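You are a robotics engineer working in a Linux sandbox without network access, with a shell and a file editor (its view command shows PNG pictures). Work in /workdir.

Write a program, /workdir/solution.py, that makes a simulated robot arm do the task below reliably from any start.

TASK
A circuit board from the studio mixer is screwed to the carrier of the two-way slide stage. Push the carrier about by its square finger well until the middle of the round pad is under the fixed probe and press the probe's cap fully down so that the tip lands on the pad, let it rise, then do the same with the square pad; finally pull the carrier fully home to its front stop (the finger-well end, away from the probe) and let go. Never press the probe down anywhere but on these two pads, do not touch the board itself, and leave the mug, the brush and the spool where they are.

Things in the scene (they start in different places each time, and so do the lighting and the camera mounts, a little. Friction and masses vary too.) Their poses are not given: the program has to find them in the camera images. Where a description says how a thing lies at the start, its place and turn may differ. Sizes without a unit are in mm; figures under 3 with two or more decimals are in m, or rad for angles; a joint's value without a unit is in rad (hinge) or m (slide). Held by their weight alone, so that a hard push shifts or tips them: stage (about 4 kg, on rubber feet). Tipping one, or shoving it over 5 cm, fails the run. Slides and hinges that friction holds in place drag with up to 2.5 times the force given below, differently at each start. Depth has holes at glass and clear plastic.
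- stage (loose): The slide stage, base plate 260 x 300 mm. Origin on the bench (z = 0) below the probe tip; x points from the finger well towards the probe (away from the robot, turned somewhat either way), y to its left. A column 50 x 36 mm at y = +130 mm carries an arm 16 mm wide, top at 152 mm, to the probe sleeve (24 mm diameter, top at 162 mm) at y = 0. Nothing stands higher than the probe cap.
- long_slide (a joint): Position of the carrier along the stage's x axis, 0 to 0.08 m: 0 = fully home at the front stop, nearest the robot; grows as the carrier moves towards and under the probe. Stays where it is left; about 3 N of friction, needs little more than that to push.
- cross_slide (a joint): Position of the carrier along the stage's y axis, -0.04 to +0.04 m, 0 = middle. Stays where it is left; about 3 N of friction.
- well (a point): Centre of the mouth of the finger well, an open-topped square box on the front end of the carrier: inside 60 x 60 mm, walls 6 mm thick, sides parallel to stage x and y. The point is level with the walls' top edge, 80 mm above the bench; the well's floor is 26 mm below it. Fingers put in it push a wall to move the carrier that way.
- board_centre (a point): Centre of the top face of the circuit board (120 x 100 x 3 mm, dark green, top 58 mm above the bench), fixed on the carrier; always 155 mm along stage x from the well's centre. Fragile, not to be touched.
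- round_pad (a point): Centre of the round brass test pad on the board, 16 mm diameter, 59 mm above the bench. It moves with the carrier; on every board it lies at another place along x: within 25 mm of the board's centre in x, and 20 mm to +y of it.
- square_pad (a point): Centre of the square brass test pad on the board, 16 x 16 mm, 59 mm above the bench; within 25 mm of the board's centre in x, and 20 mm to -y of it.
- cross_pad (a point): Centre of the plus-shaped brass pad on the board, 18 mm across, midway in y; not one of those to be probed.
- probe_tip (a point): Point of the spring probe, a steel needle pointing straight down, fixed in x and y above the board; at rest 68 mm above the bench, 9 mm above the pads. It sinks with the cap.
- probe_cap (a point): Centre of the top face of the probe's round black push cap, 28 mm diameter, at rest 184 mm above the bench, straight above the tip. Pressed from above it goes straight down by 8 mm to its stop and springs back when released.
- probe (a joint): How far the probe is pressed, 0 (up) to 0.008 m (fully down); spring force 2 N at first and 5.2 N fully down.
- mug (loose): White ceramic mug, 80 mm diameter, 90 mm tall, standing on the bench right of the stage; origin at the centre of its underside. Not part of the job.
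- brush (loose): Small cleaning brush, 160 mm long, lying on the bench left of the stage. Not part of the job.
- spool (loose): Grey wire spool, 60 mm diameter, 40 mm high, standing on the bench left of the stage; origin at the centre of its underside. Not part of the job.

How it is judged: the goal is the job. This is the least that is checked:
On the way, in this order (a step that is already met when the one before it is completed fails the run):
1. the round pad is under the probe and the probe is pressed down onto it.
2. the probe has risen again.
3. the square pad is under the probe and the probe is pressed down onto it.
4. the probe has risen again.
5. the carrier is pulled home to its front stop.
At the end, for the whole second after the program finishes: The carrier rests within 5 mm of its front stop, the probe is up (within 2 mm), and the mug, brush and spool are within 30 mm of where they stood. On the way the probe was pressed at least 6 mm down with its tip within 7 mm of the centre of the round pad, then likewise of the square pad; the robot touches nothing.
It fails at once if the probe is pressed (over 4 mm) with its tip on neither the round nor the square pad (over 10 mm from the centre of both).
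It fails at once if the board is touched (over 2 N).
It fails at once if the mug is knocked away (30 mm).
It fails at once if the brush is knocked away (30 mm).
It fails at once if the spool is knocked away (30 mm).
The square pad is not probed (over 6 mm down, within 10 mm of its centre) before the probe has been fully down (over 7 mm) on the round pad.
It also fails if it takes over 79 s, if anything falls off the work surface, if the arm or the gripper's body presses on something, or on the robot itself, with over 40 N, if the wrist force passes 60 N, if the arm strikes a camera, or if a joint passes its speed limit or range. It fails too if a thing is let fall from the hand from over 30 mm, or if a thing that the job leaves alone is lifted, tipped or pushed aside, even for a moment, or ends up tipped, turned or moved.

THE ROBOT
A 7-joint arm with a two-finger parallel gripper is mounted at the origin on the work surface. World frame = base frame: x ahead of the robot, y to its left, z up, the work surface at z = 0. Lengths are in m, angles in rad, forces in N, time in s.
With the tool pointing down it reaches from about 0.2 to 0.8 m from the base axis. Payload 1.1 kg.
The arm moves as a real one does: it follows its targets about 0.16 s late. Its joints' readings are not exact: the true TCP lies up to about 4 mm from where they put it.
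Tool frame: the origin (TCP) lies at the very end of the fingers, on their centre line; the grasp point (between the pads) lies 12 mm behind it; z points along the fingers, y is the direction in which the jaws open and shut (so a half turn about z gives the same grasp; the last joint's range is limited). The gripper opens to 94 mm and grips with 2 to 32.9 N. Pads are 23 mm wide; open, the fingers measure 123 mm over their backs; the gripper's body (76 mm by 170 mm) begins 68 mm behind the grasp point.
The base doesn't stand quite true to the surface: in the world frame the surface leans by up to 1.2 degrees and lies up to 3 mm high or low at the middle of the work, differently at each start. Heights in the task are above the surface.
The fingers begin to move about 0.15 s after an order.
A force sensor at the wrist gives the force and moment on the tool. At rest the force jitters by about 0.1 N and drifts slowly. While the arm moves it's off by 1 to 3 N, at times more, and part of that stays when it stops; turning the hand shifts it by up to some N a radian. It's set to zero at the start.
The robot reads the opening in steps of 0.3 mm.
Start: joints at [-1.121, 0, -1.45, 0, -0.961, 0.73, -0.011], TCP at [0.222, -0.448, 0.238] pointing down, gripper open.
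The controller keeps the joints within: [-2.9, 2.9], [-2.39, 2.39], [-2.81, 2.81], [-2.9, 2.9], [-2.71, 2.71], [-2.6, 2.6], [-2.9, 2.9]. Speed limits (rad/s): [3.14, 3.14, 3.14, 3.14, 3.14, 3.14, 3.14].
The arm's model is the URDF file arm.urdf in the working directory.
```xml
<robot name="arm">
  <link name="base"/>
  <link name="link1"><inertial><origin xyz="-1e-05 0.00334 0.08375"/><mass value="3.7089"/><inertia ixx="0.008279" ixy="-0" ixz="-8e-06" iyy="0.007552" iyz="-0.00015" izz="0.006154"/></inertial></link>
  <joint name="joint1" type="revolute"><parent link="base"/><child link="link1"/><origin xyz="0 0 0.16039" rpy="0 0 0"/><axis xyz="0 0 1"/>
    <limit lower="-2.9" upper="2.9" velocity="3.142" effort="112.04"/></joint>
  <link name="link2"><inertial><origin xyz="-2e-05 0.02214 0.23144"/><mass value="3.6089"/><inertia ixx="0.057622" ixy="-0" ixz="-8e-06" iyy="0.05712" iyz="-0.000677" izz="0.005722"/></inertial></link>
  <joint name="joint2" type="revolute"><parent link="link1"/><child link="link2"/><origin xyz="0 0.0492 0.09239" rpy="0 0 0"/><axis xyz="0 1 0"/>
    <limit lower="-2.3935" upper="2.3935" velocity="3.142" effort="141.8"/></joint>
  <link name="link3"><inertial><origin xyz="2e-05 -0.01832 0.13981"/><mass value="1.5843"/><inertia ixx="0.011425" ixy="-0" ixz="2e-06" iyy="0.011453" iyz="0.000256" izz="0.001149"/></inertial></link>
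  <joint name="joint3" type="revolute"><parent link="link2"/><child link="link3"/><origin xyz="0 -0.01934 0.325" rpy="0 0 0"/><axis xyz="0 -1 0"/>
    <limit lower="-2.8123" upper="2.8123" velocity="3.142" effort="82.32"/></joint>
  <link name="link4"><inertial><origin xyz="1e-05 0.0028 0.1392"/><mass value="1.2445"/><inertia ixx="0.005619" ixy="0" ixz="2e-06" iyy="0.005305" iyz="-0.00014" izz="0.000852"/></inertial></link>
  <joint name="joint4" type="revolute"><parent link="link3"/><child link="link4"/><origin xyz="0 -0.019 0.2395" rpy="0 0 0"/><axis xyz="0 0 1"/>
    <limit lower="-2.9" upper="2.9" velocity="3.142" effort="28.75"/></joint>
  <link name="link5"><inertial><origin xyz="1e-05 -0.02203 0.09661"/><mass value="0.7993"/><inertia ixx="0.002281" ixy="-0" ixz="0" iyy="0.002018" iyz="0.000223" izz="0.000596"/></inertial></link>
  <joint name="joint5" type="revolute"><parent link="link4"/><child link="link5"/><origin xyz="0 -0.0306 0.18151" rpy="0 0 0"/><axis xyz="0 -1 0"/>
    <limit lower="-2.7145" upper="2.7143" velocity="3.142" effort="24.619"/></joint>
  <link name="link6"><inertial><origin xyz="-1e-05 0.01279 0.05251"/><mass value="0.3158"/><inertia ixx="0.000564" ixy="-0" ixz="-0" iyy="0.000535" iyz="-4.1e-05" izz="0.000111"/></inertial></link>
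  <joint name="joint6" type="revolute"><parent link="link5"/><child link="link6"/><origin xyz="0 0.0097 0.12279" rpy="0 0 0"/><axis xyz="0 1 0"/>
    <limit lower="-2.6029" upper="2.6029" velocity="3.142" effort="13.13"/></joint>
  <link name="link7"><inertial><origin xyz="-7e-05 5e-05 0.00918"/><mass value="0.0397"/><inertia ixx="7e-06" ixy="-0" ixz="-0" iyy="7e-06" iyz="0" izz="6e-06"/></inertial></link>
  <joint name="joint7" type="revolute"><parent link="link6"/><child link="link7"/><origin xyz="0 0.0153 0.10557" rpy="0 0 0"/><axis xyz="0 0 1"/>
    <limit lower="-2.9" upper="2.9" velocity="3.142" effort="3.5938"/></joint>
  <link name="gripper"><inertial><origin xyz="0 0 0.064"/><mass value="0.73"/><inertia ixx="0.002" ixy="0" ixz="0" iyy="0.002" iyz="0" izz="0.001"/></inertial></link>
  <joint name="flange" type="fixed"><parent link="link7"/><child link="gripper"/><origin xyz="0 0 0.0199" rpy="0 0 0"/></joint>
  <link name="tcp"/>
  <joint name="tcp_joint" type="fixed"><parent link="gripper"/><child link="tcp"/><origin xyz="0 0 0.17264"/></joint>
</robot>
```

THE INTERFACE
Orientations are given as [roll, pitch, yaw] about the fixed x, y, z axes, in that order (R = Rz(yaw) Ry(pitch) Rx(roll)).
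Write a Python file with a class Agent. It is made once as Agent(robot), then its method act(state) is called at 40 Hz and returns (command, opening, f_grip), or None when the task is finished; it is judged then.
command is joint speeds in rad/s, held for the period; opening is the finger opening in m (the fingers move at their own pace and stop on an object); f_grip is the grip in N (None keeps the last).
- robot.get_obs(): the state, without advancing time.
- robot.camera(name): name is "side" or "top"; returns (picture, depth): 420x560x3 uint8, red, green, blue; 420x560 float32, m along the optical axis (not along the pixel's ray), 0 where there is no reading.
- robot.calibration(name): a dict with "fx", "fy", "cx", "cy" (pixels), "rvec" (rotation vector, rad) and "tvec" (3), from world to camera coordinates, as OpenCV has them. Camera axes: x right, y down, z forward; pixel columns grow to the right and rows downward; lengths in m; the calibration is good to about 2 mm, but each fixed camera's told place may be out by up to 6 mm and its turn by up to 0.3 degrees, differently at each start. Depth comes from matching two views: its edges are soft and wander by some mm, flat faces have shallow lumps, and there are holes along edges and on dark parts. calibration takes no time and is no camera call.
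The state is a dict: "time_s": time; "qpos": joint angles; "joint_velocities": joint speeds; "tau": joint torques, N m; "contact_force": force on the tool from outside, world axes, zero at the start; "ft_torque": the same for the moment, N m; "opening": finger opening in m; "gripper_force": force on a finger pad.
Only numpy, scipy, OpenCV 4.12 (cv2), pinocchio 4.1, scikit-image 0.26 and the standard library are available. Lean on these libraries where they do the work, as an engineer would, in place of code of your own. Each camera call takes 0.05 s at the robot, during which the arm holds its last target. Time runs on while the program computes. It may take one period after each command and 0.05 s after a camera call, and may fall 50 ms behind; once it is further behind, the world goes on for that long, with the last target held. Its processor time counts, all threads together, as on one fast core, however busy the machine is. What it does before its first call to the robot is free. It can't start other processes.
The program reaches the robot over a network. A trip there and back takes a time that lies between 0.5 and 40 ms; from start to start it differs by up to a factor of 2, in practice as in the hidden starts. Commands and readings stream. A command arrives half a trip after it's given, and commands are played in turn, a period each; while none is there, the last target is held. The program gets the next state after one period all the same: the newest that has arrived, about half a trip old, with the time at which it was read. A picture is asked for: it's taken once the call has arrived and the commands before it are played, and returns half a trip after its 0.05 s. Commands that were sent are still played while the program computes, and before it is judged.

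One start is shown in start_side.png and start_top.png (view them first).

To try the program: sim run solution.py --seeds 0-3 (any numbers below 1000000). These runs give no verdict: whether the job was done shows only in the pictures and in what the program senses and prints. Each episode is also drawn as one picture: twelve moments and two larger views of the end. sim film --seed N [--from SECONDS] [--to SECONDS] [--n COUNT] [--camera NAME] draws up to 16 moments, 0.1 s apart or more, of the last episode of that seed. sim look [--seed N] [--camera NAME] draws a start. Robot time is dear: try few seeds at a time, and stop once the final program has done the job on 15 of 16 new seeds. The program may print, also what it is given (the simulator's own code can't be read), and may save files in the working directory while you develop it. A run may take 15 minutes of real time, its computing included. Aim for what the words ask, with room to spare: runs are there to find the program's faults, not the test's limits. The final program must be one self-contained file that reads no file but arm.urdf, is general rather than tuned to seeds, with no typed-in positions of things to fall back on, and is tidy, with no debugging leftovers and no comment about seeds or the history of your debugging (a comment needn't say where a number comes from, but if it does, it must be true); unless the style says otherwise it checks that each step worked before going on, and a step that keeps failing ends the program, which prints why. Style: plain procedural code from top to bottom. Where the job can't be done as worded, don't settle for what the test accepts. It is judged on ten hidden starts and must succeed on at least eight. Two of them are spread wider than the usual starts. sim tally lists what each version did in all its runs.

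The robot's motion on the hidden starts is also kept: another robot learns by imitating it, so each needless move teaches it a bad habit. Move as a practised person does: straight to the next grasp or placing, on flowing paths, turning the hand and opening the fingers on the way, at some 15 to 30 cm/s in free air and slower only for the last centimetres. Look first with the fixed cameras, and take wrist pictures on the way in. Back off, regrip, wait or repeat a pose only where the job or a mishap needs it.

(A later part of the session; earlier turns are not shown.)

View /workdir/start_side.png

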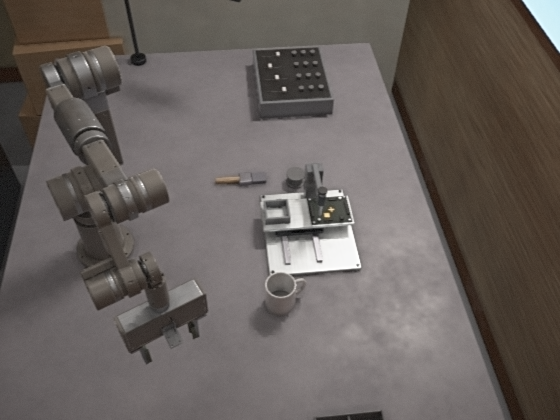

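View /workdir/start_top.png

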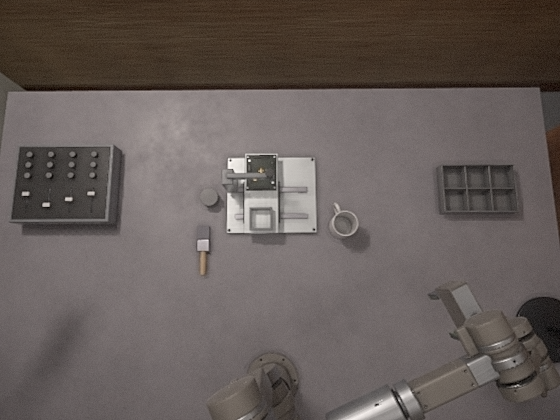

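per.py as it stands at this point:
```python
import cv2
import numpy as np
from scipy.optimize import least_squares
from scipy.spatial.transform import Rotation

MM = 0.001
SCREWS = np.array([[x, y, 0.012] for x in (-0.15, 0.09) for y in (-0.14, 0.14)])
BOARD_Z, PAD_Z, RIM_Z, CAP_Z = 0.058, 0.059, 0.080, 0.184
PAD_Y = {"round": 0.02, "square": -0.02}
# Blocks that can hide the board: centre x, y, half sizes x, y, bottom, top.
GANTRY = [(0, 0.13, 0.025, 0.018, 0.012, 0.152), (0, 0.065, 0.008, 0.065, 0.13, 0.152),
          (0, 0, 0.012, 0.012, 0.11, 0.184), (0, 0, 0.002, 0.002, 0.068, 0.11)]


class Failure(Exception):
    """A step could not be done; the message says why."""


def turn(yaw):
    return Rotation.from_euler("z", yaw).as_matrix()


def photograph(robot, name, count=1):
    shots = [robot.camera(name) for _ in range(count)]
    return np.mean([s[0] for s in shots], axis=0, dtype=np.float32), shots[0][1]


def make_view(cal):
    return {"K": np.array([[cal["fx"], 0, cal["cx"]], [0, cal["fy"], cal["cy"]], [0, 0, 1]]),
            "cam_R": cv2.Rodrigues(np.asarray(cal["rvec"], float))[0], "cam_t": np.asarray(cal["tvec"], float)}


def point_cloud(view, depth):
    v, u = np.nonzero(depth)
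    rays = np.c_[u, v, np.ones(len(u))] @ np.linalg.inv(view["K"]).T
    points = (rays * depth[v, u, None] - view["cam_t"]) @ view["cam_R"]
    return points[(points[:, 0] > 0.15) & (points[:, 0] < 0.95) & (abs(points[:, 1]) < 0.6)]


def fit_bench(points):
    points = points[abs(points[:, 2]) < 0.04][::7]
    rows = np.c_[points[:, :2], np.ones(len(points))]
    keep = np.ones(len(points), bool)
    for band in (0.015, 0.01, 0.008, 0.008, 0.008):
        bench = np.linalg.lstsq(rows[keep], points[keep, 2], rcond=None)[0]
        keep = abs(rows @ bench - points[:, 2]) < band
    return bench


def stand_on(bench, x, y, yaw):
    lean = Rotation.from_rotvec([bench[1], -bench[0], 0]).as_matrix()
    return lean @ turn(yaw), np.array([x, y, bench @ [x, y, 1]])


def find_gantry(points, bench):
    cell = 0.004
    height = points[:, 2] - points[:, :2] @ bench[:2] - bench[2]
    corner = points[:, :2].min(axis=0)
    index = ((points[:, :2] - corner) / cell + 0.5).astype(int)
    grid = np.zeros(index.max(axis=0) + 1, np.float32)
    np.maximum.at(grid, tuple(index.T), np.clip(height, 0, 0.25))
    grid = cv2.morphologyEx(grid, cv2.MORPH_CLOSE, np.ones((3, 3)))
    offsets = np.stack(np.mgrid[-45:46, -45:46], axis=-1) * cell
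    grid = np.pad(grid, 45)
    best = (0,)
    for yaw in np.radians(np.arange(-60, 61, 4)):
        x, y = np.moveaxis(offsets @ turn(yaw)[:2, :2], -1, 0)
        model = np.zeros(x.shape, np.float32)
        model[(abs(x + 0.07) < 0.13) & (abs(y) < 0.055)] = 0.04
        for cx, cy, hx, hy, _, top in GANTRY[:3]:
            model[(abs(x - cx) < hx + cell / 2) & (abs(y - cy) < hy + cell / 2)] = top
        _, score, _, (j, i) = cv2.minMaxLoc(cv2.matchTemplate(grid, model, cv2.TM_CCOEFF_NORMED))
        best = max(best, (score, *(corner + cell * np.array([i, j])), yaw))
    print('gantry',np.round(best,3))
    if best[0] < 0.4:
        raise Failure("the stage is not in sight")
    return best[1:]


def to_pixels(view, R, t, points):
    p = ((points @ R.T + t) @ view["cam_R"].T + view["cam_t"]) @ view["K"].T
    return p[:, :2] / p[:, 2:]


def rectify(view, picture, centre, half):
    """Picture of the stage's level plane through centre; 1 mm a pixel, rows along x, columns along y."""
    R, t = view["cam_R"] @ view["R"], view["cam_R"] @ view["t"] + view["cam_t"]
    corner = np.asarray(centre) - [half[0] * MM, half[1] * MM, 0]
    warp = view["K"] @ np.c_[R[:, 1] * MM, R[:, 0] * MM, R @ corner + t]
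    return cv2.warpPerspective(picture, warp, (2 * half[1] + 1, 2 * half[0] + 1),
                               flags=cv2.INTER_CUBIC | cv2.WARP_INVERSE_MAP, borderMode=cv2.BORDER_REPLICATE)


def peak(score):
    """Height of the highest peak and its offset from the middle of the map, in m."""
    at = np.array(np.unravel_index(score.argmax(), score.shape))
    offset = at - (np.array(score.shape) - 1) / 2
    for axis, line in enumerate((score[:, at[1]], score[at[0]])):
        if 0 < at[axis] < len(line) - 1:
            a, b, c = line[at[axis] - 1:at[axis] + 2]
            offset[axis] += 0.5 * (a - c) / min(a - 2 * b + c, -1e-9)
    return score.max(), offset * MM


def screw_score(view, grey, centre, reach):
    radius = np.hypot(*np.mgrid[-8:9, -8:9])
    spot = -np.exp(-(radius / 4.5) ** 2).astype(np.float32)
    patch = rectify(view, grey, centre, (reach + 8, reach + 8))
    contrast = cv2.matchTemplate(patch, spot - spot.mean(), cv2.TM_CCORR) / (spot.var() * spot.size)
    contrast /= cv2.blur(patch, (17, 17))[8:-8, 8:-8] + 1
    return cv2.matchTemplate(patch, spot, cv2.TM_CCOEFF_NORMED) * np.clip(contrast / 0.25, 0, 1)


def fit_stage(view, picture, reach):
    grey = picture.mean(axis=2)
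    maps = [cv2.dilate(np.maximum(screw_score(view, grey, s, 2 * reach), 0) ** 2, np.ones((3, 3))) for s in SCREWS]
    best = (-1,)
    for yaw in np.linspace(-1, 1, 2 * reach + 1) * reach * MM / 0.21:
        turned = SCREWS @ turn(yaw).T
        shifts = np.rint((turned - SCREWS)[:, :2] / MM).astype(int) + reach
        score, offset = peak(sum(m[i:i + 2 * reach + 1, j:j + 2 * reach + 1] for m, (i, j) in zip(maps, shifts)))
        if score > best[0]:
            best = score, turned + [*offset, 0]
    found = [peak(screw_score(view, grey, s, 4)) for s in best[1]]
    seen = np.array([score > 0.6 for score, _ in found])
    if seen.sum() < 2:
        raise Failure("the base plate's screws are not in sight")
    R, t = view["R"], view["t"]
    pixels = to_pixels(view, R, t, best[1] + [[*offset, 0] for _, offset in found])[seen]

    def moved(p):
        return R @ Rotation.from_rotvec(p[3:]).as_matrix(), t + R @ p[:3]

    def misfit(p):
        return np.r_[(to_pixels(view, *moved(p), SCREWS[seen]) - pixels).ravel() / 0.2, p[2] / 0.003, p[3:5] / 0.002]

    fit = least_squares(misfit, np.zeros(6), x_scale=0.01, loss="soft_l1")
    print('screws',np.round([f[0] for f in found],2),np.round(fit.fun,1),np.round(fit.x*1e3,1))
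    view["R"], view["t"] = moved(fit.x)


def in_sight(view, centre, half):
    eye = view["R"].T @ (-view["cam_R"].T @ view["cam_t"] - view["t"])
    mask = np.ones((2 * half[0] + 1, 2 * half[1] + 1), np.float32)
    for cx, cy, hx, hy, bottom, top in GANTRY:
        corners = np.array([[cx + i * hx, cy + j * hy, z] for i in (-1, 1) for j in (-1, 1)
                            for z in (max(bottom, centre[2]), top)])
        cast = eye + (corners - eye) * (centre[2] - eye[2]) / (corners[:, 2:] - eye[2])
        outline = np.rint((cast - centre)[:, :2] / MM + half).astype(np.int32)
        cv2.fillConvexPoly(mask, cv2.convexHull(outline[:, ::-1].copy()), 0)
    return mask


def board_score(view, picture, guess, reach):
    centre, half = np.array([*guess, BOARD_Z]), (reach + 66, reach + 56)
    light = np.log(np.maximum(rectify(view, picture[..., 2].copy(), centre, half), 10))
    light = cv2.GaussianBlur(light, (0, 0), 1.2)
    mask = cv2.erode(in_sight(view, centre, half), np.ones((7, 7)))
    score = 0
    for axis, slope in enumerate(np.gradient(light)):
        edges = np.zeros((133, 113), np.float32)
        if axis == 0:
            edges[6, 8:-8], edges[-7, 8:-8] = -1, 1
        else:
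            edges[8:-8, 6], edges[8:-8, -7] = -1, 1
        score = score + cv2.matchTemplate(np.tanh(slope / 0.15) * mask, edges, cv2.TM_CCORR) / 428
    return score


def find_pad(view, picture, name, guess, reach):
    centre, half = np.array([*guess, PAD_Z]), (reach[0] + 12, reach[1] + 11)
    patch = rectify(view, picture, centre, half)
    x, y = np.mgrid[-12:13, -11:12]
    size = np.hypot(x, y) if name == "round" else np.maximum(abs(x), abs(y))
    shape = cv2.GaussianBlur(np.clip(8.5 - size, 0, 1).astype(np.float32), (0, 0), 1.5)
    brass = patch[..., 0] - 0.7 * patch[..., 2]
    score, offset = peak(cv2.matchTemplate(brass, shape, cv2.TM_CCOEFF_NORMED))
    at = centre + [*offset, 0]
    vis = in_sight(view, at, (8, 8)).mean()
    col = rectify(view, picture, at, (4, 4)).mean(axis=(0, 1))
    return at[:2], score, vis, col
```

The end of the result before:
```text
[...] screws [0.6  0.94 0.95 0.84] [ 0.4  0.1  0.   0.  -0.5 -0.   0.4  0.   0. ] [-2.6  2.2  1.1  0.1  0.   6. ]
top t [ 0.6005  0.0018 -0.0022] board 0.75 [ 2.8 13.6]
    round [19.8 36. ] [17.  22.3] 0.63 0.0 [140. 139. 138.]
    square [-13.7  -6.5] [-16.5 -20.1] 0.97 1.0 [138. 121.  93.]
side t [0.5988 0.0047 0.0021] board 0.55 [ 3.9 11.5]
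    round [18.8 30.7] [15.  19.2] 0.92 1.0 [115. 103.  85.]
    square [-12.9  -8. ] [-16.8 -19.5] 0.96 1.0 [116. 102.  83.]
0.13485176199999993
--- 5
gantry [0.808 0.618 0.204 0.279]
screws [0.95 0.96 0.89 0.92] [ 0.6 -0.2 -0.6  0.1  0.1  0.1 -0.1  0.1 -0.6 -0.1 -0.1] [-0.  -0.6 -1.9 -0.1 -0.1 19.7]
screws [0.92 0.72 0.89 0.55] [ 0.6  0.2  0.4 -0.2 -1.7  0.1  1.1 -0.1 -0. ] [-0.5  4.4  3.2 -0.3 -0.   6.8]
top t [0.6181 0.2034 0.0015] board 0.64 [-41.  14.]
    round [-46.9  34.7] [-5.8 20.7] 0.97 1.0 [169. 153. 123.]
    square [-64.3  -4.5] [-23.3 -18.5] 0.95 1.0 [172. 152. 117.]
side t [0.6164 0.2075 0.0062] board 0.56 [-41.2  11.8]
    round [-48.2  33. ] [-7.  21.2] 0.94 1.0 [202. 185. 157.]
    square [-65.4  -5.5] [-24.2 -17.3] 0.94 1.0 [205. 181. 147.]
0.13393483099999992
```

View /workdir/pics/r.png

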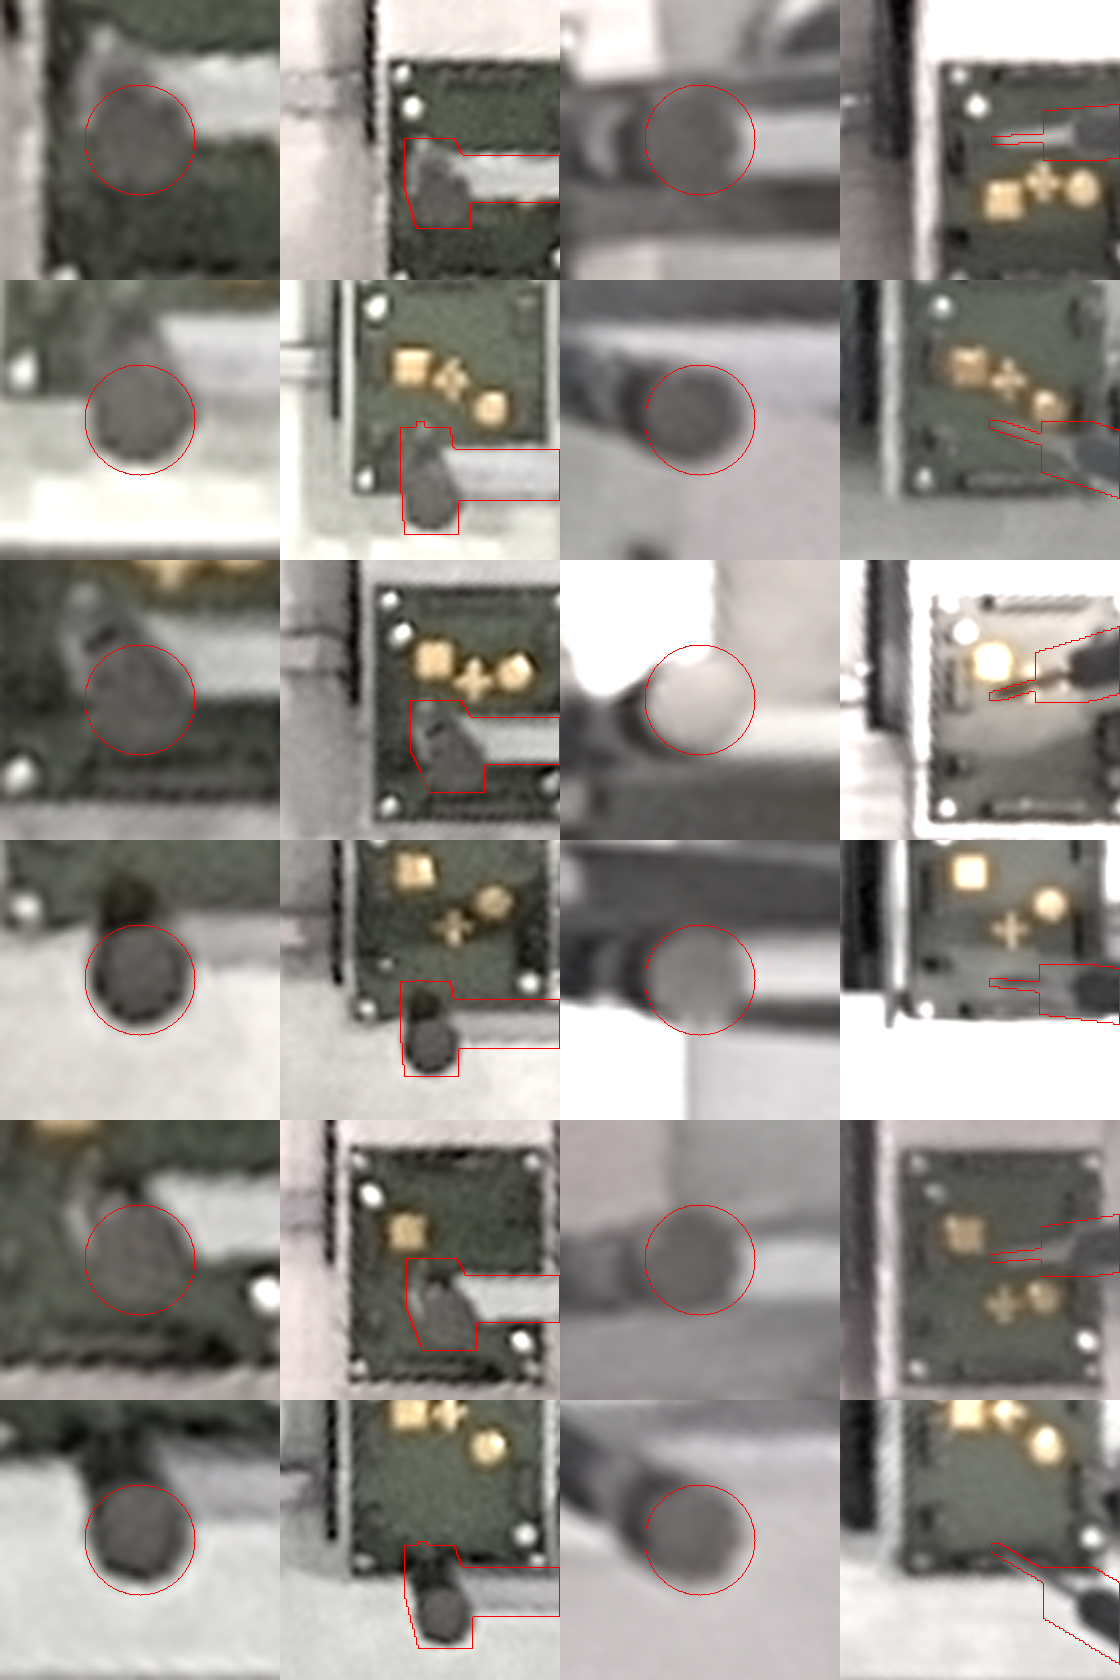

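```bash
cd /workdir; cat > solution.py <<'E'
"""Probe the round and the square pad of the board on the slide stage, then pull the carrier home.

The stage is found in each fixed camera: roughly from depth, then exactly from the base plate's corner
screws, so that the pads are measured relative to the probe. The fingers are spread into two opposite
corners of the well, which makes the carrier follow the hand without play. Lengths are in m.
"""
import cv2
import numpy as np
import pinocchio as pin
from scipy.optimize import least_squares
from scipy.spatial.transform import Rotation

MM = 0.001
DT = 0.025
UP = np.array([0.0, 0.0, 1.0])

# The stage, in its own frame.
SCREWS = np.array([[x, y, 0.014] for x in (-0.15, 0.09) for y in (-0.14, 0.14)])
BOARD_Z, PAD_Z, RIM_Z, CAP_Z = 0.058, 0.059, 0.080, 0.184
WELL_FROM_BOARD = np.array([-0.155, 0.0])
PAD_Y = {"round": 0.02, "square": -0.02}
HOME_X = -0.04          # the board's centre with the carrier at its front stop
STROKE = 0.008
# Column, arm, sleeve and needle as blocks: centre x, y, half sizes x, y, bottom, top.
GANTRY = [(0, 0.13, 0.025, 0.018, 0.012, 0.152), (0, 0.065, 0.008, 0.065, 0.13, 0.152),
          (0, 0, 0.012, 0.012, 0.122, CAP_Z), (0, 0, 0.002, 0.002, 0.068, 0.122)]

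# The hand.
FINGERS_Z = 0.065       # fingertip height in the well
SHUT, SPREAD, GRIP = 0.0, 0.06, 20.0
FAST, SLIDING, ACCEL = 0.28, 0.10, 0.8
TRIES = 3


class Failure(Exception):
    """A step could not be done; the message says why."""


# ---------------------------------------------------------------- seeing

def turn(yaw):
    return Rotation.from_euler("z", yaw).as_matrix()


def photograph(robot, name, count):
    """Mean of several pictures, and one depth image."""
    shots = [robot.camera(name) for _ in range(count)]
    return np.mean([shot[0] for shot in shots], axis=0, dtype=np.float32), shots[0][1]


def make_view(cal):
    """A camera; "R" and "t", the stage's pose as this camera sees it, are added once known."""
    return {"K": np.array([[cal["fx"], 0, cal["cx"]], [0, cal["fy"], cal["cy"]], [0, 0, 1]]),
            "cam_R": Rotation.from_rotvec(cal["rvec"]).as_matrix(), "cam_t": np.ravel(cal["tvec"])}


def point_cloud(view, depth):
    """World points in the space ahead of the robot."""
    v, u = np.nonzero(depth)
    rays = np.c_[u, v, np.ones(len(u))] @ np.linalg.inv(view["K"]).T
    points = (rays * depth[v, u, None] - view["cam_t"]) @ view["cam_R"]
    return points[(points[:, 0] > 0.15) & (points[:, 0] < 0.95) & (abs(points[:, 1]) < 0.6)]


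def fit_bench(points):
    """The bench as (a, b, c) in z = a x + b y + c."""
    points = points[abs(points[:, 2]) < 0.04][::7]
    rows = np.c_[points[:, :2], np.ones(len(points))]
    keep = np.ones(len(points), bool)
    for band in (0.015, 0.01, 0.008, 0.008, 0.008):
        bench = np.linalg.lstsq(rows[keep], points[keep, 2], rcond=None)[0]
        keep = abs(rows @ bench - points[:, 2]) < band
    return bench


def stand_on(bench, x, y, yaw):
    lean = Rotation.from_rotvec([bench[1], -bench[0], 0]).as_matrix()
    return lean @ turn(yaw), np.array([x, y, bench @ [x, y, 1]])


def find_gantry(points, bench):
    """Rough x, y and yaw of the stage, by matching its shape in a height map."""
    cell, half = 0.004, 45
    height = points[:, 2] - points[:, :2] @ bench[:2] - bench[2]
    corner = points[:, :2].min(axis=0)
    index = np.rint((points[:, :2] - corner) / cell).astype(int)
    grid = np.zeros(index.max(axis=0) + 1, np.float32)
    np.maximum.at(grid, tuple(index.T), np.clip(height, 0, 0.25).astype(np.float32))
    grid = np.pad(cv2.morphologyEx(grid, cv2.MORPH_CLOSE, np.ones((3, 3))), half)
    offsets = np.stack(np.mgrid[-half:half + 1, -half:half + 1], axis=-1) * cell
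    best = (0,)
    for yaw in np.radians(np.arange(-72, 73, 3)):
        x, y = np.moveaxis(offsets @ turn(yaw)[:2, :2], -1, 0)
        model = np.zeros(x.shape, np.float32)
        model[(abs(x + 0.07) < 0.13) & (abs(y) < 0.055)] = 0.04     # where the carrier mostly is
        for cx, cy, hx, hy, _, top in GANTRY[:3]:
            model[(abs(x - cx) < hx + cell / 2) & (abs(y - cy) < hy + cell / 2)] = top
        _, score, _, (j, i) = cv2.minMaxLoc(cv2.matchTemplate(grid, model, cv2.TM_CCOEFF_NORMED))
        best = max(best, (score, *(corner + cell * np.array([i, j])), yaw))
    if best[0] < 0.45:
        raise Failure("the stage is not in sight")
    return best[1:]


def to_pixels(view, R, t, points):
    p = ((points @ R.T + t) @ view["cam_R"].T + view["cam_t"]) @ view["K"].T
    return p[:, :2] / p[:, 2:]


def rectify(view, picture, centre, half):
    """The stage's level plane through centre, at 1 mm a pixel, rows along x and columns along y."""
    R, t = view["cam_R"] @ view["R"], view["cam_R"] @ view["t"] + view["cam_t"]
    corner = centre - [half[0] * MM, half[1] * MM, 0]
    warp = view["K"] @ np.c_[R[:, 1] * MM, R[:, 0] * MM, R @ corner + t]
    return cv2.warpPerspective(picture, warp, (2 * half[1] + 1, 2 * half[0] + 1),
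                               flags=cv2.INTER_CUBIC | cv2.WARP_INVERSE_MAP, borderMode=cv2.BORDER_REPLICATE)


def in_sight(view, centre, half):
    """Mask to go with rectify: 0 where the gantry hides the plane from the camera."""
    eye = view["R"].T @ (-view["cam_R"].T @ view["cam_t"] - view["t"])
    mask = np.ones((2 * half[0] + 1, 2 * half[1] + 1), np.float32)
    for cx, cy, hx, hy, bottom, top in GANTRY:
        corners = np.array([[cx + i * hx, cy + j * hy, z] for i in (-1, 1) for j in (-1, 1)
                            for z in (max(bottom, centre[2]), top)])
        cast = eye + (corners - eye) * (centre[2] - eye[2]) / (corners[:, 2:] - eye[2])
        outline = np.rint((cast - centre)[:, :2] / MM + half).astype(np.int32)
        cv2.fillConvexPoly(mask, cv2.convexHull(outline[:, ::-1].copy()), 0)
    return mask


def peak(score):
    """Height of the highest peak of a rectified score map, and its offset from the map's middle."""
    at = np.array(np.unravel_index(score.argmax(), score.shape))
    offset = at - (np.array(score.shape) - 1) / 2
    for axis, line in enumerate((score[:, at[1]], score[at[0]])):
        if 0 < at[axis] < len(line) - 1:
            a, b, c = line[at[axis] - 1:at[axis] + 2]
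            offset[axis] += 0.5 * (a - c) / min(a - 2 * b + c, -1e-9)
    return score.max(), offset * MM


def screw_score(view, grey, centre, reach):
    """How much each place within reach mm of centre looks like a black screw head."""
    spot = -np.exp(-(np.hypot(*np.mgrid[-8:9, -8:9]) / 4.5) ** 2).astype(np.float32)
    patch = rectify(view, grey, centre, (reach + 8, reach + 8))
    contrast = cv2.matchTemplate(patch, spot - spot.mean(), cv2.TM_CCORR) / (spot.var() * spot.size)
    contrast /= cv2.blur(patch, (17, 17))[8:-8, 8:-8] + 1
    return cv2.matchTemplate(patch, spot, cv2.TM_CCOEFF_NORMED) * np.clip(contrast / 0.25, 0, 1)


def fit_stage(view, picture, reach):
    """Refine the view's stage pose, good to reach mm so far, on the base plate's corner screws."""
    grey = picture.mean(axis=2)
    maps = [cv2.dilate(np.maximum(screw_score(view, grey, screw, 2 * reach), 0) ** 2, np.ones((3, 3)))
            for screw in SCREWS]
    size, best = 2 * reach + 1, (-1,)
    for yaw in np.linspace(-1, 1, size) * reach * MM / np.linalg.norm(SCREWS, axis=1).max():
        turned = SCREWS @ turn(yaw).T
        shifts = np.rint((turned - SCREWS)[:, :2] / MM).astype(int) + reach
        score, offset = peak(sum(m[i:i + size, j:j + size] for m, (i, j) in zip(maps, shifts)))
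        if score > best[0]:
            best = score, turned + [*offset, 0]
    found = [peak(screw_score(view, grey, screw, 4)) for screw in best[1]]
    seen = np.array([score > 0.6 for score, _ in found])
    if seen.sum() < 2:
        raise Failure("the base plate's screws are not in sight")
    R, t = view["R"], view["t"]
    pixels = to_pixels(view, R, t, best[1] + [[*offset, 0] for _, offset in found])[seen]

    def moved(p):
        return R @ Rotation.from_rotvec(p[3:]).as_matrix(), t + R @ p[:3]

    def misfit(p):      # height and lean stay near those of the bench
        return np.r_[(to_pixels(view, *moved(p), SCREWS[seen]) - pixels).ravel() / 0.2, p[2] / 0.003, p[3:5] / 0.002]

    view["R"], view["t"] = moved(least_squares(misfit, np.zeros(6), x_scale=0.01, loss="soft_l1").x)


def find_board(sights, guess, reach):
    """Centre of the dark board within reach mm of guess, from its outline in (view, picture) pairs."""
    centre, half = np.array([*guess, BOARD_Z]), (reach + 66, reach + 56)
    edges = np.zeros((2, 133, 113), np.float32)
    edges[0, 6, 8:-8], edges[0, -7, 8:-8], edges[1, 8:-8, 6], edges[1, 8:-8, -7] = -1, 1, -1, 1
    edges /= abs(edges).sum() * len(sights)
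    score = 0
    for view, picture in sights:
        light = np.log(np.maximum(rectify(view, picture, centre, half)[..., 2], 10))
        mask = cv2.erode(in_sight(view, centre, half), np.ones((7, 7)))
        for slope, edge in zip(np.gradient(cv2.GaussianBlur(light, (0, 0), 1.2)), edges):
            score = score + cv2.matchTemplate(np.tanh(slope / 0.15) * mask, edge, cv2.TM_CCORR)
    score, offset = peak(score)
    if score < 0.2:
        raise Failure("the board is not in sight")
    return guess + offset


def find_pad(view, picture, name, board):
    """Centre of a brass pad, looked for along its line on the board; None unless it is plainly seen."""
    centre = np.array([board[0], board[1] + PAD_Y[name], PAD_Z])
    patch = rectify(view, picture, centre, (41, 17))
    x, y = np.mgrid[-12:13, -11:12]
    size = np.hypot(x, y) if name == "round" else np.maximum(abs(x), abs(y))
    shape = cv2.GaussianBlur(np.clip(8.5 - size, 0, 1).astype(np.float32), (0, 0), 1.5)
    brass = patch[..., 0] - 0.7 * patch[..., 2]
    score, offset = peak(cv2.matchTemplate(brass, shape, cv2.TM_CCOEFF_NORMED))
    centre[:2] += offset
    return centre[:2] if score > 0.78 and in_sight(view, centre, (8, 8)).mean() > 0.8 else None


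def survey(robot):
    """Find the stage, the board, and where along the board the pads in sight lie."""
    top, side = (make_view(robot.calibration(name)) for name in ("top", "side"))
    top_picture, top_depth = photograph(robot, "top", 2)
    side_picture, side_depth = photograph(robot, "side", 2)
    points = point_cloud(top, top_depth)
    bench = fit_bench(points)
    top["R"], top["t"] = stand_on(bench, *find_gantry(points, bench))
    fit_stage(top, top_picture, 28)
    yaw = np.arctan2(top["R"][1, 0], top["R"][0, 0])
    side["R"], side["t"] = stand_on(fit_bench(point_cloud(side, side_depth)), *top["t"][:2], yaw)
    fit_stage(side, side_picture, 24)

    sights = [(top, top_picture), (side, side_picture)]
    board = find_board(sights, np.array([HOME_X + 0.04, 0.0]), 48)
    pad_x = {}
    for name in PAD_Y:
        found = [pad for sight in sights if (pad := find_pad(*sight, name, board)) is not None]
        if found:
            pad_x[name] = np.mean(found, axis=0)[0] - board[0]
    return {"side": side, "R": top["R"], "t": 0.65 * top["t"] + 0.35 * side["t"], "board": board, "pad_x": pad_x}


def look(robot, scene, name):
    """Update the board's place from the side camera; return the pad's place and whether it was seen itself."""
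    view = scene["side"]
    picture, _ = photograph(robot, "side", 1)
    board = scene["board"] = find_board([(view, picture)], scene["board"], 20) + [0, 0.0015]
    pad = find_pad(view, picture, name, board)
    print("  look", name, (board * 1e3).round(1), None if pad is None else (pad * 1e3).round(1))
    if pad is None:
        return board + [scene["pad_x"].get(name, 0.0), PAD_Y[name]], False
    scene["pad_x"][name] = pad[0] - board[0]
    return pad, True


# ---------------------------------------------------------------- moving

def tool_pose(arm, q):
    pin.framesForwardKinematics(arm["model"], arm["data"], q)
    return arm["data"].oMf[arm["tcp"]].copy()


def fingertips(arm):
    return tool_pose(arm, arm["state"]["qpos"]).translation


def aim(arm):
    """Where the commands given so far take the fingertips."""
    return tool_pose(arm, arm["q"]).translation


def step_to(arm, position, rotation):
    """The command that moves the joint targets to a tool pose within one period."""
    model, q = arm["model"], arm["q"].copy()
    for _ in range(2):
        pose = tool_pose(arm, q)
        error = np.r_[position - pose.translation, pin.log3(rotation @ pose.rotation.T)]
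        J = pin.computeFrameJacobian(model, arm["data"], q, arm["tcp"], pin.LOCAL_WORLD_ALIGNED)
        q += J.T @ np.linalg.solve(J @ J.T + 1e-5 * np.eye(6), error)
    q = np.clip(q, model.lowerPositionLimit + 0.05, model.upperPositionLimit - 0.05)
    speeds = (q - arm["q"]) / DT
    speeds /= max(1.0, abs(speeds).max() / 2.2)
    arm["q"] = arm["q"] + speeds * DT
    return speeds, arm["opening"], GRIP


def hold(arm, seconds):
    for _ in range(round(seconds / DT)):
        yield np.zeros(7), arm["opening"], GRIP


def plan(corners, speed, slow=(0.0, 0.0)):
    """Positions, one a period, along a polyline with rounded corners.

    Each corner is (point, rounding); the last slow[0] of the way is done at the speed slow[1].
    """
    points, line = [corner[0] for corner in corners], [corners[0][0]]
    u = np.linspace(0, 1, 60)[:, None]
    for before, (corner, rounding), after in zip(points, corners[1:-1], points[2:]):
        a, b = (corner + (end - corner) * min(1, rounding / max(np.linalg.norm(end - corner), 1e-9))
                for end in (line[-1], after))
        line += list((1 - u) ** 2 * a + 2 * u * (1 - u) * corner + u ** 2 * b)
    line = np.array(line + [points[-1]])
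    along = np.r_[0, np.cumsum(np.linalg.norm(np.diff(line, axis=0), axis=1))]
    s, ds = np.linspace(0, max(along[-1], 1e-5), 400, retstep=True)
    path = np.transpose([np.interp(s, along, axis) for axis in line.T])
    bend = np.linalg.norm(np.gradient(np.gradient(path, ds, axis=0), ds, axis=0), axis=1)
    limit = np.minimum(speed, np.sqrt(1.5 * ACCEL / np.maximum(bend, 1e-6)))
    limit[s > s[-1] - slow[0]] = slow[1]
    limit[[0, -1]] = 0
    v = np.sqrt((limit ** 2 + 2 * ACCEL * abs(s[:, None] - s)).min(axis=1))
    times = np.r_[0, np.cumsum(2 * ds / (v[1:] + v[:-1]))]
    ticks = np.arange(-3, times[-1] / DT + 5) * DT
    return np.transpose([np.convolve(np.interp(ticks, times, axis), np.ones(4) / 4, "valid") for axis in path.T])


def move(arm, corners, speed, slow=(0.0, 0.0), rotation=None, stop=None):
    """Move the fingertips past corners, turning the hand on the way; True if stop() ended the move."""
    start = tool_pose(arm, arm["q"])
    path = plan([(start.translation, 0), *corners], speed, slow)
    twist = np.zeros(3) if rotation is None else pin.log3(rotation @ start.rotation.T)
    for i, position in enumerate(path):
        if stop is not None and stop():
            return True
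        u = min(1.0, i / (0.7 * len(path)))
        yield step_to(arm, position, pin.exp3(twist * u * u * (3 - 2 * u)) @ start.rotation)
    return False


# ---------------------------------------------------------------- the job

def place(scene, xy, z):
    """A point of the stage's frame in the robot's own coordinates."""
    return scene["R"] @ [*xy, z] + scene["t"]


def force(arm, scene):
    return scene["R"].T @ arm["state"]["contact_force"]


def enter_well(arm, scene):
    well = scene["board"] + WELL_FROM_BOARD
    rotation = scene["R"] @ turn(-np.pi / 4) @ np.diag([-1.0, 1.0, -1.0])
    arm["opening"] = SHUT
    here = scene["R"].T @ (aim(arm) - scene["t"])
    if np.hypot(*here[:2]) < 0.03:
        corners = [(place(scene, here[:2], CAP_Z + 0.03), 0.02), (place(scene, well, CAP_Z + 0.02), 0.09)]
    else:
        corners = [(place(scene, well, 0.19), 0.09)]
    yield from move(arm, corners + [(place(scene, well, FINGERS_Z), 0)], FAST, (0.025, 0.07), rotation)
    arm["opening"] = SPREAD
    yield from hold(arm, 1.0)
    print("spread", arm["state"]["time_s"], arm["state"]["opening"], arm["state"]["gripper_force"])


def slide(arm, scene, shift):
    yield from move(arm, [(aim(arm) + scene["R"] @ [*shift, 0], 0)], SLIDING)
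    yield from hold(arm, 0.4)
    scene["board"] = scene["board"] + shift


def press(arm, scene):
    arm["opening"] = SHUT
    yield from hold(arm, 0.4)
    corners = [(aim(arm) + UP * (CAP_Z + 0.035 - FINGERS_Z), 0.07), (place(scene, (0, 0), CAP_Z + 0.035), 0.025),
               (place(scene, (0, 0), CAP_Z - 0.02), 0)]
    yield from move(arm, corners, FAST, (0.03, 0.015), stop=lambda: force(arm, scene)[2] > 9)
    yield from hold(arm, 0.4)


def job(robot, arm):
    scene = arm["scene"] = survey(robot)
    print(scene["t"], scene["board"], scene["pad_x"])
    for name in PAD_Y:
        yield from enter_well(arm, scene)
        pad, seen = look(robot, scene, name)
        offset = aim(arm) - place(scene, scene["board"] + WELL_FROM_BOARD, FINGERS_Z)
        scene["t"] = scene["t"] + offset
        print("offset", offset)
        for _ in range(3):
            yield from slide(arm, scene, -pad)
            pad, seen = look(robot, scene, name)
            if np.linalg.norm(pad) < 0.002:
                break
        else:
            raise Failure("align")
        yield from press(arm, scene)
    yield from enter_well(arm, scene)
    look(robot, scene, "round")
    f0 = force(arm, scene)[0]
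    yield from move(arm, [(aim(arm) - scene["R"][:, 0] * 0.09, 0)], 0.02, stop=lambda: force(arm, scene)[0] - f0 > 13)
    yield from hold(arm, 0.4)
    look(robot, scene, "round")
    arm["opening"] = SHUT
    yield from hold(arm, 0.4)
    yield from move(arm, [(aim(arm) + UP * 0.06, 0)], FAST)
    look(robot, scene, "round")


class Agent:
    def __init__(self, robot):
        model = pin.buildModelFromUrdf("arm.urdf")
        self.arm = {"model": model, "data": model.createData(), "tcp": model.getFrameId("tcp")}
        self.steps = job(robot, self.arm)

    def act(self, state):
        self.arm["state"] = state
        self.arm.setdefault("q", np.array(state["qpos"], float))
        self.arm.setdefault("opening", state["opening"])
        try:
            return next(self.steps, None)
        except Failure as failure:
            print("Stopped:", failure)
            return None
E
cat > devtail.py <<'E'

import pickle
_Agent = Agent
class _Rob:
    def __init__(s, r): s.r=r; s.shots=[]; s.t=0
    def camera(s,n):
        x=s.r.camera(n); s.shots.append((s.t,n,x)); return x
    def calibration(s,n): return s.r.calibration(n)
    def get_obs(s): return s.r.get_obs()
class Agent(_Agent):
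    def __init__(s, robot):
        s.rb=_Rob(robot); super().__init__(s.rb); s.log=[]
    def act(s, st):
        s.rb.t=st['time_s']
        c=super().act(st); a=s.arm
        s.log.append(np.r_[st['time_s'],fingertips(a),aim(a),st['contact_force'],st['opening'],st['gripper_force'],a['opening'],st['qpos']])
        if c is None:
            cal={n:s.rb.calibration(n) for n in ('top','side')}
            s.rb.camera('side');s.rb.camera('top')
            name='/workdir/data/run_%d.pkl'%int(abs(cal['top']['tvec'][0])*1e7)
            pickle.dump(dict(log=np.array(s.log),shots=s.rb.shots,cal=cal,scene=a.get('scene')),open(name,'wb'));print(name)
        return c
E
cat > plot.py <<'E'
import pickle,sys,numpy as np,cv2
d=pickle.load(open(sys.argv[1],'rb'));L=d['log'];sc=d['scene'];R,t=sc['R'],sc['t']
T=L[:,0];P=(L[:,1:4]-t)@R*1e3;A=(L[:,4:7]-t)@R*1e3;F=L[:,7:10]@R
if len(sys.argv)>2:
    for i in np.nonzero((T>=float(sys.argv[2]))&(T<=float(sys.argv[3])))[0][::int(sys.argv[4])]:
        print('%.2f'%T[i],P[i].round(1),A[i].round(1),F[i].round(1),(L[i,10]*1e3).round(1),L[i,11].round(1))
    sys.exit()
W=1600;rows=[]
V=np.linalg.norm(np.gradient(P,axis=0),axis=1)/np.maximum(np.gradient(T),.01)
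for Y,lo,hi,st in ((np.c_[P,A],-250,250,50),(F,-20,20,5),(np.c_[L[:,10]*1e3,L[:,11],V/5],0,100,10)):
    im=np.full((330,W,3),255,np.uint8)
    for y in range(lo,hi,st):
        v=int(330-(y-lo)/(hi-lo)*330);cv2.line(im,(0,v),(W,v),(220,)*3);cv2.putText(im,str(y),(0,v),0,.4,0)
    for x in range(int(T[-1])+1):
        u=int(x/T[-1]*W);cv2.line(im,(u,0),(u,330),(220,)*3);cv2.putText(im,str(x),(u,12),0,.4,0)
    for k,y in enumerate(Y.T):
        cv2.polylines(im,[np.c_[T/T[-1]*W,330-(y-lo)/(hi-lo)*330].astype(np.int32)],0,[(0,0,255),(0,160,0),(255,0,0),(180,180,255),(150,230,150),(255,180,180)][k],1,cv2.LINE_AA)
    rows.append(im)
cv2.imwrite('pics/plot.png',np.vstack(rows))
E
python - <<'E'
from solution import *
m=pin.buildModelFromUrdf('arm.urdf');a=dict(model=m,data=m.createData(),tcp=m.getFrameId('tcp'))
print(tool_pose(a,np.array([-1.121, 0, -1.45, 0, -0.961, 0.73, -0.011])))
print(turn(-1.11)@np.diag([-1,1,-1.]))
E
cat solution.py devtail.py > dev.py; sim run dev.py --seeds 1
```

```text
  R =
   -0.444661     0.895699  0.000257675
    0.895699     0.444662 -0.000533706
-0.000592618 -6.51906e-06           -1
  p =  0.222153 -0.448033  0.238952

[[-0.44466152  0.89569869  0.        ]
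 [ 0.89569869  0.44466152  0.        ]
 [ 0.          0.         -1.        ]]
seed 1: ran (26.35 s, 0.18 s of it while the program computed)
  peaks (forces smoothed over 0.04 s; joint_speed as a share of its limit): {'wrist_N': 21.26, 'joint_speed': 0.3}
  printed:
    [ 0.68119079  0.0323343  -0.00715617] [-0.02043446  0.01512111] {'round': np.float64(0.014768164306879043), 'square': np.float64(-0.005815408945083617)}
    spread 4.5 0.029203999999999997 14.645808980703805
      look round [-20.2  15. ] [-6.  35.2]
    offset [-1.86764768e-04  1.49541912e-04  3.94935706e-06]
      look round [-20.4  -8.7] [-6.  11.6]
      look round [-15.8 -19.9] [-1.1  0.1]
    spread 12.9583 0.02831 14.958551567212908
      look square [-15.9 -19.7] [-21.2 -38.7]
    offset [ 1.10065785e-04 -1.73580715e-04 -2.65103280e-06]
      look square [-2.5  9.9] [-7.7 -7.7]
      look square [ 5.2 16.1] [ 0.4 -0.7]
    spread 21.2917 0.034269999999999995 15.88856820200064
      look round [ 4.8 17. ] None
    Stopped: the board is not in sight
    /workdir/data/run_51166.pkl
seed 1 drawn, picture: /workdir/pics/film_7_1.png
1 run
```

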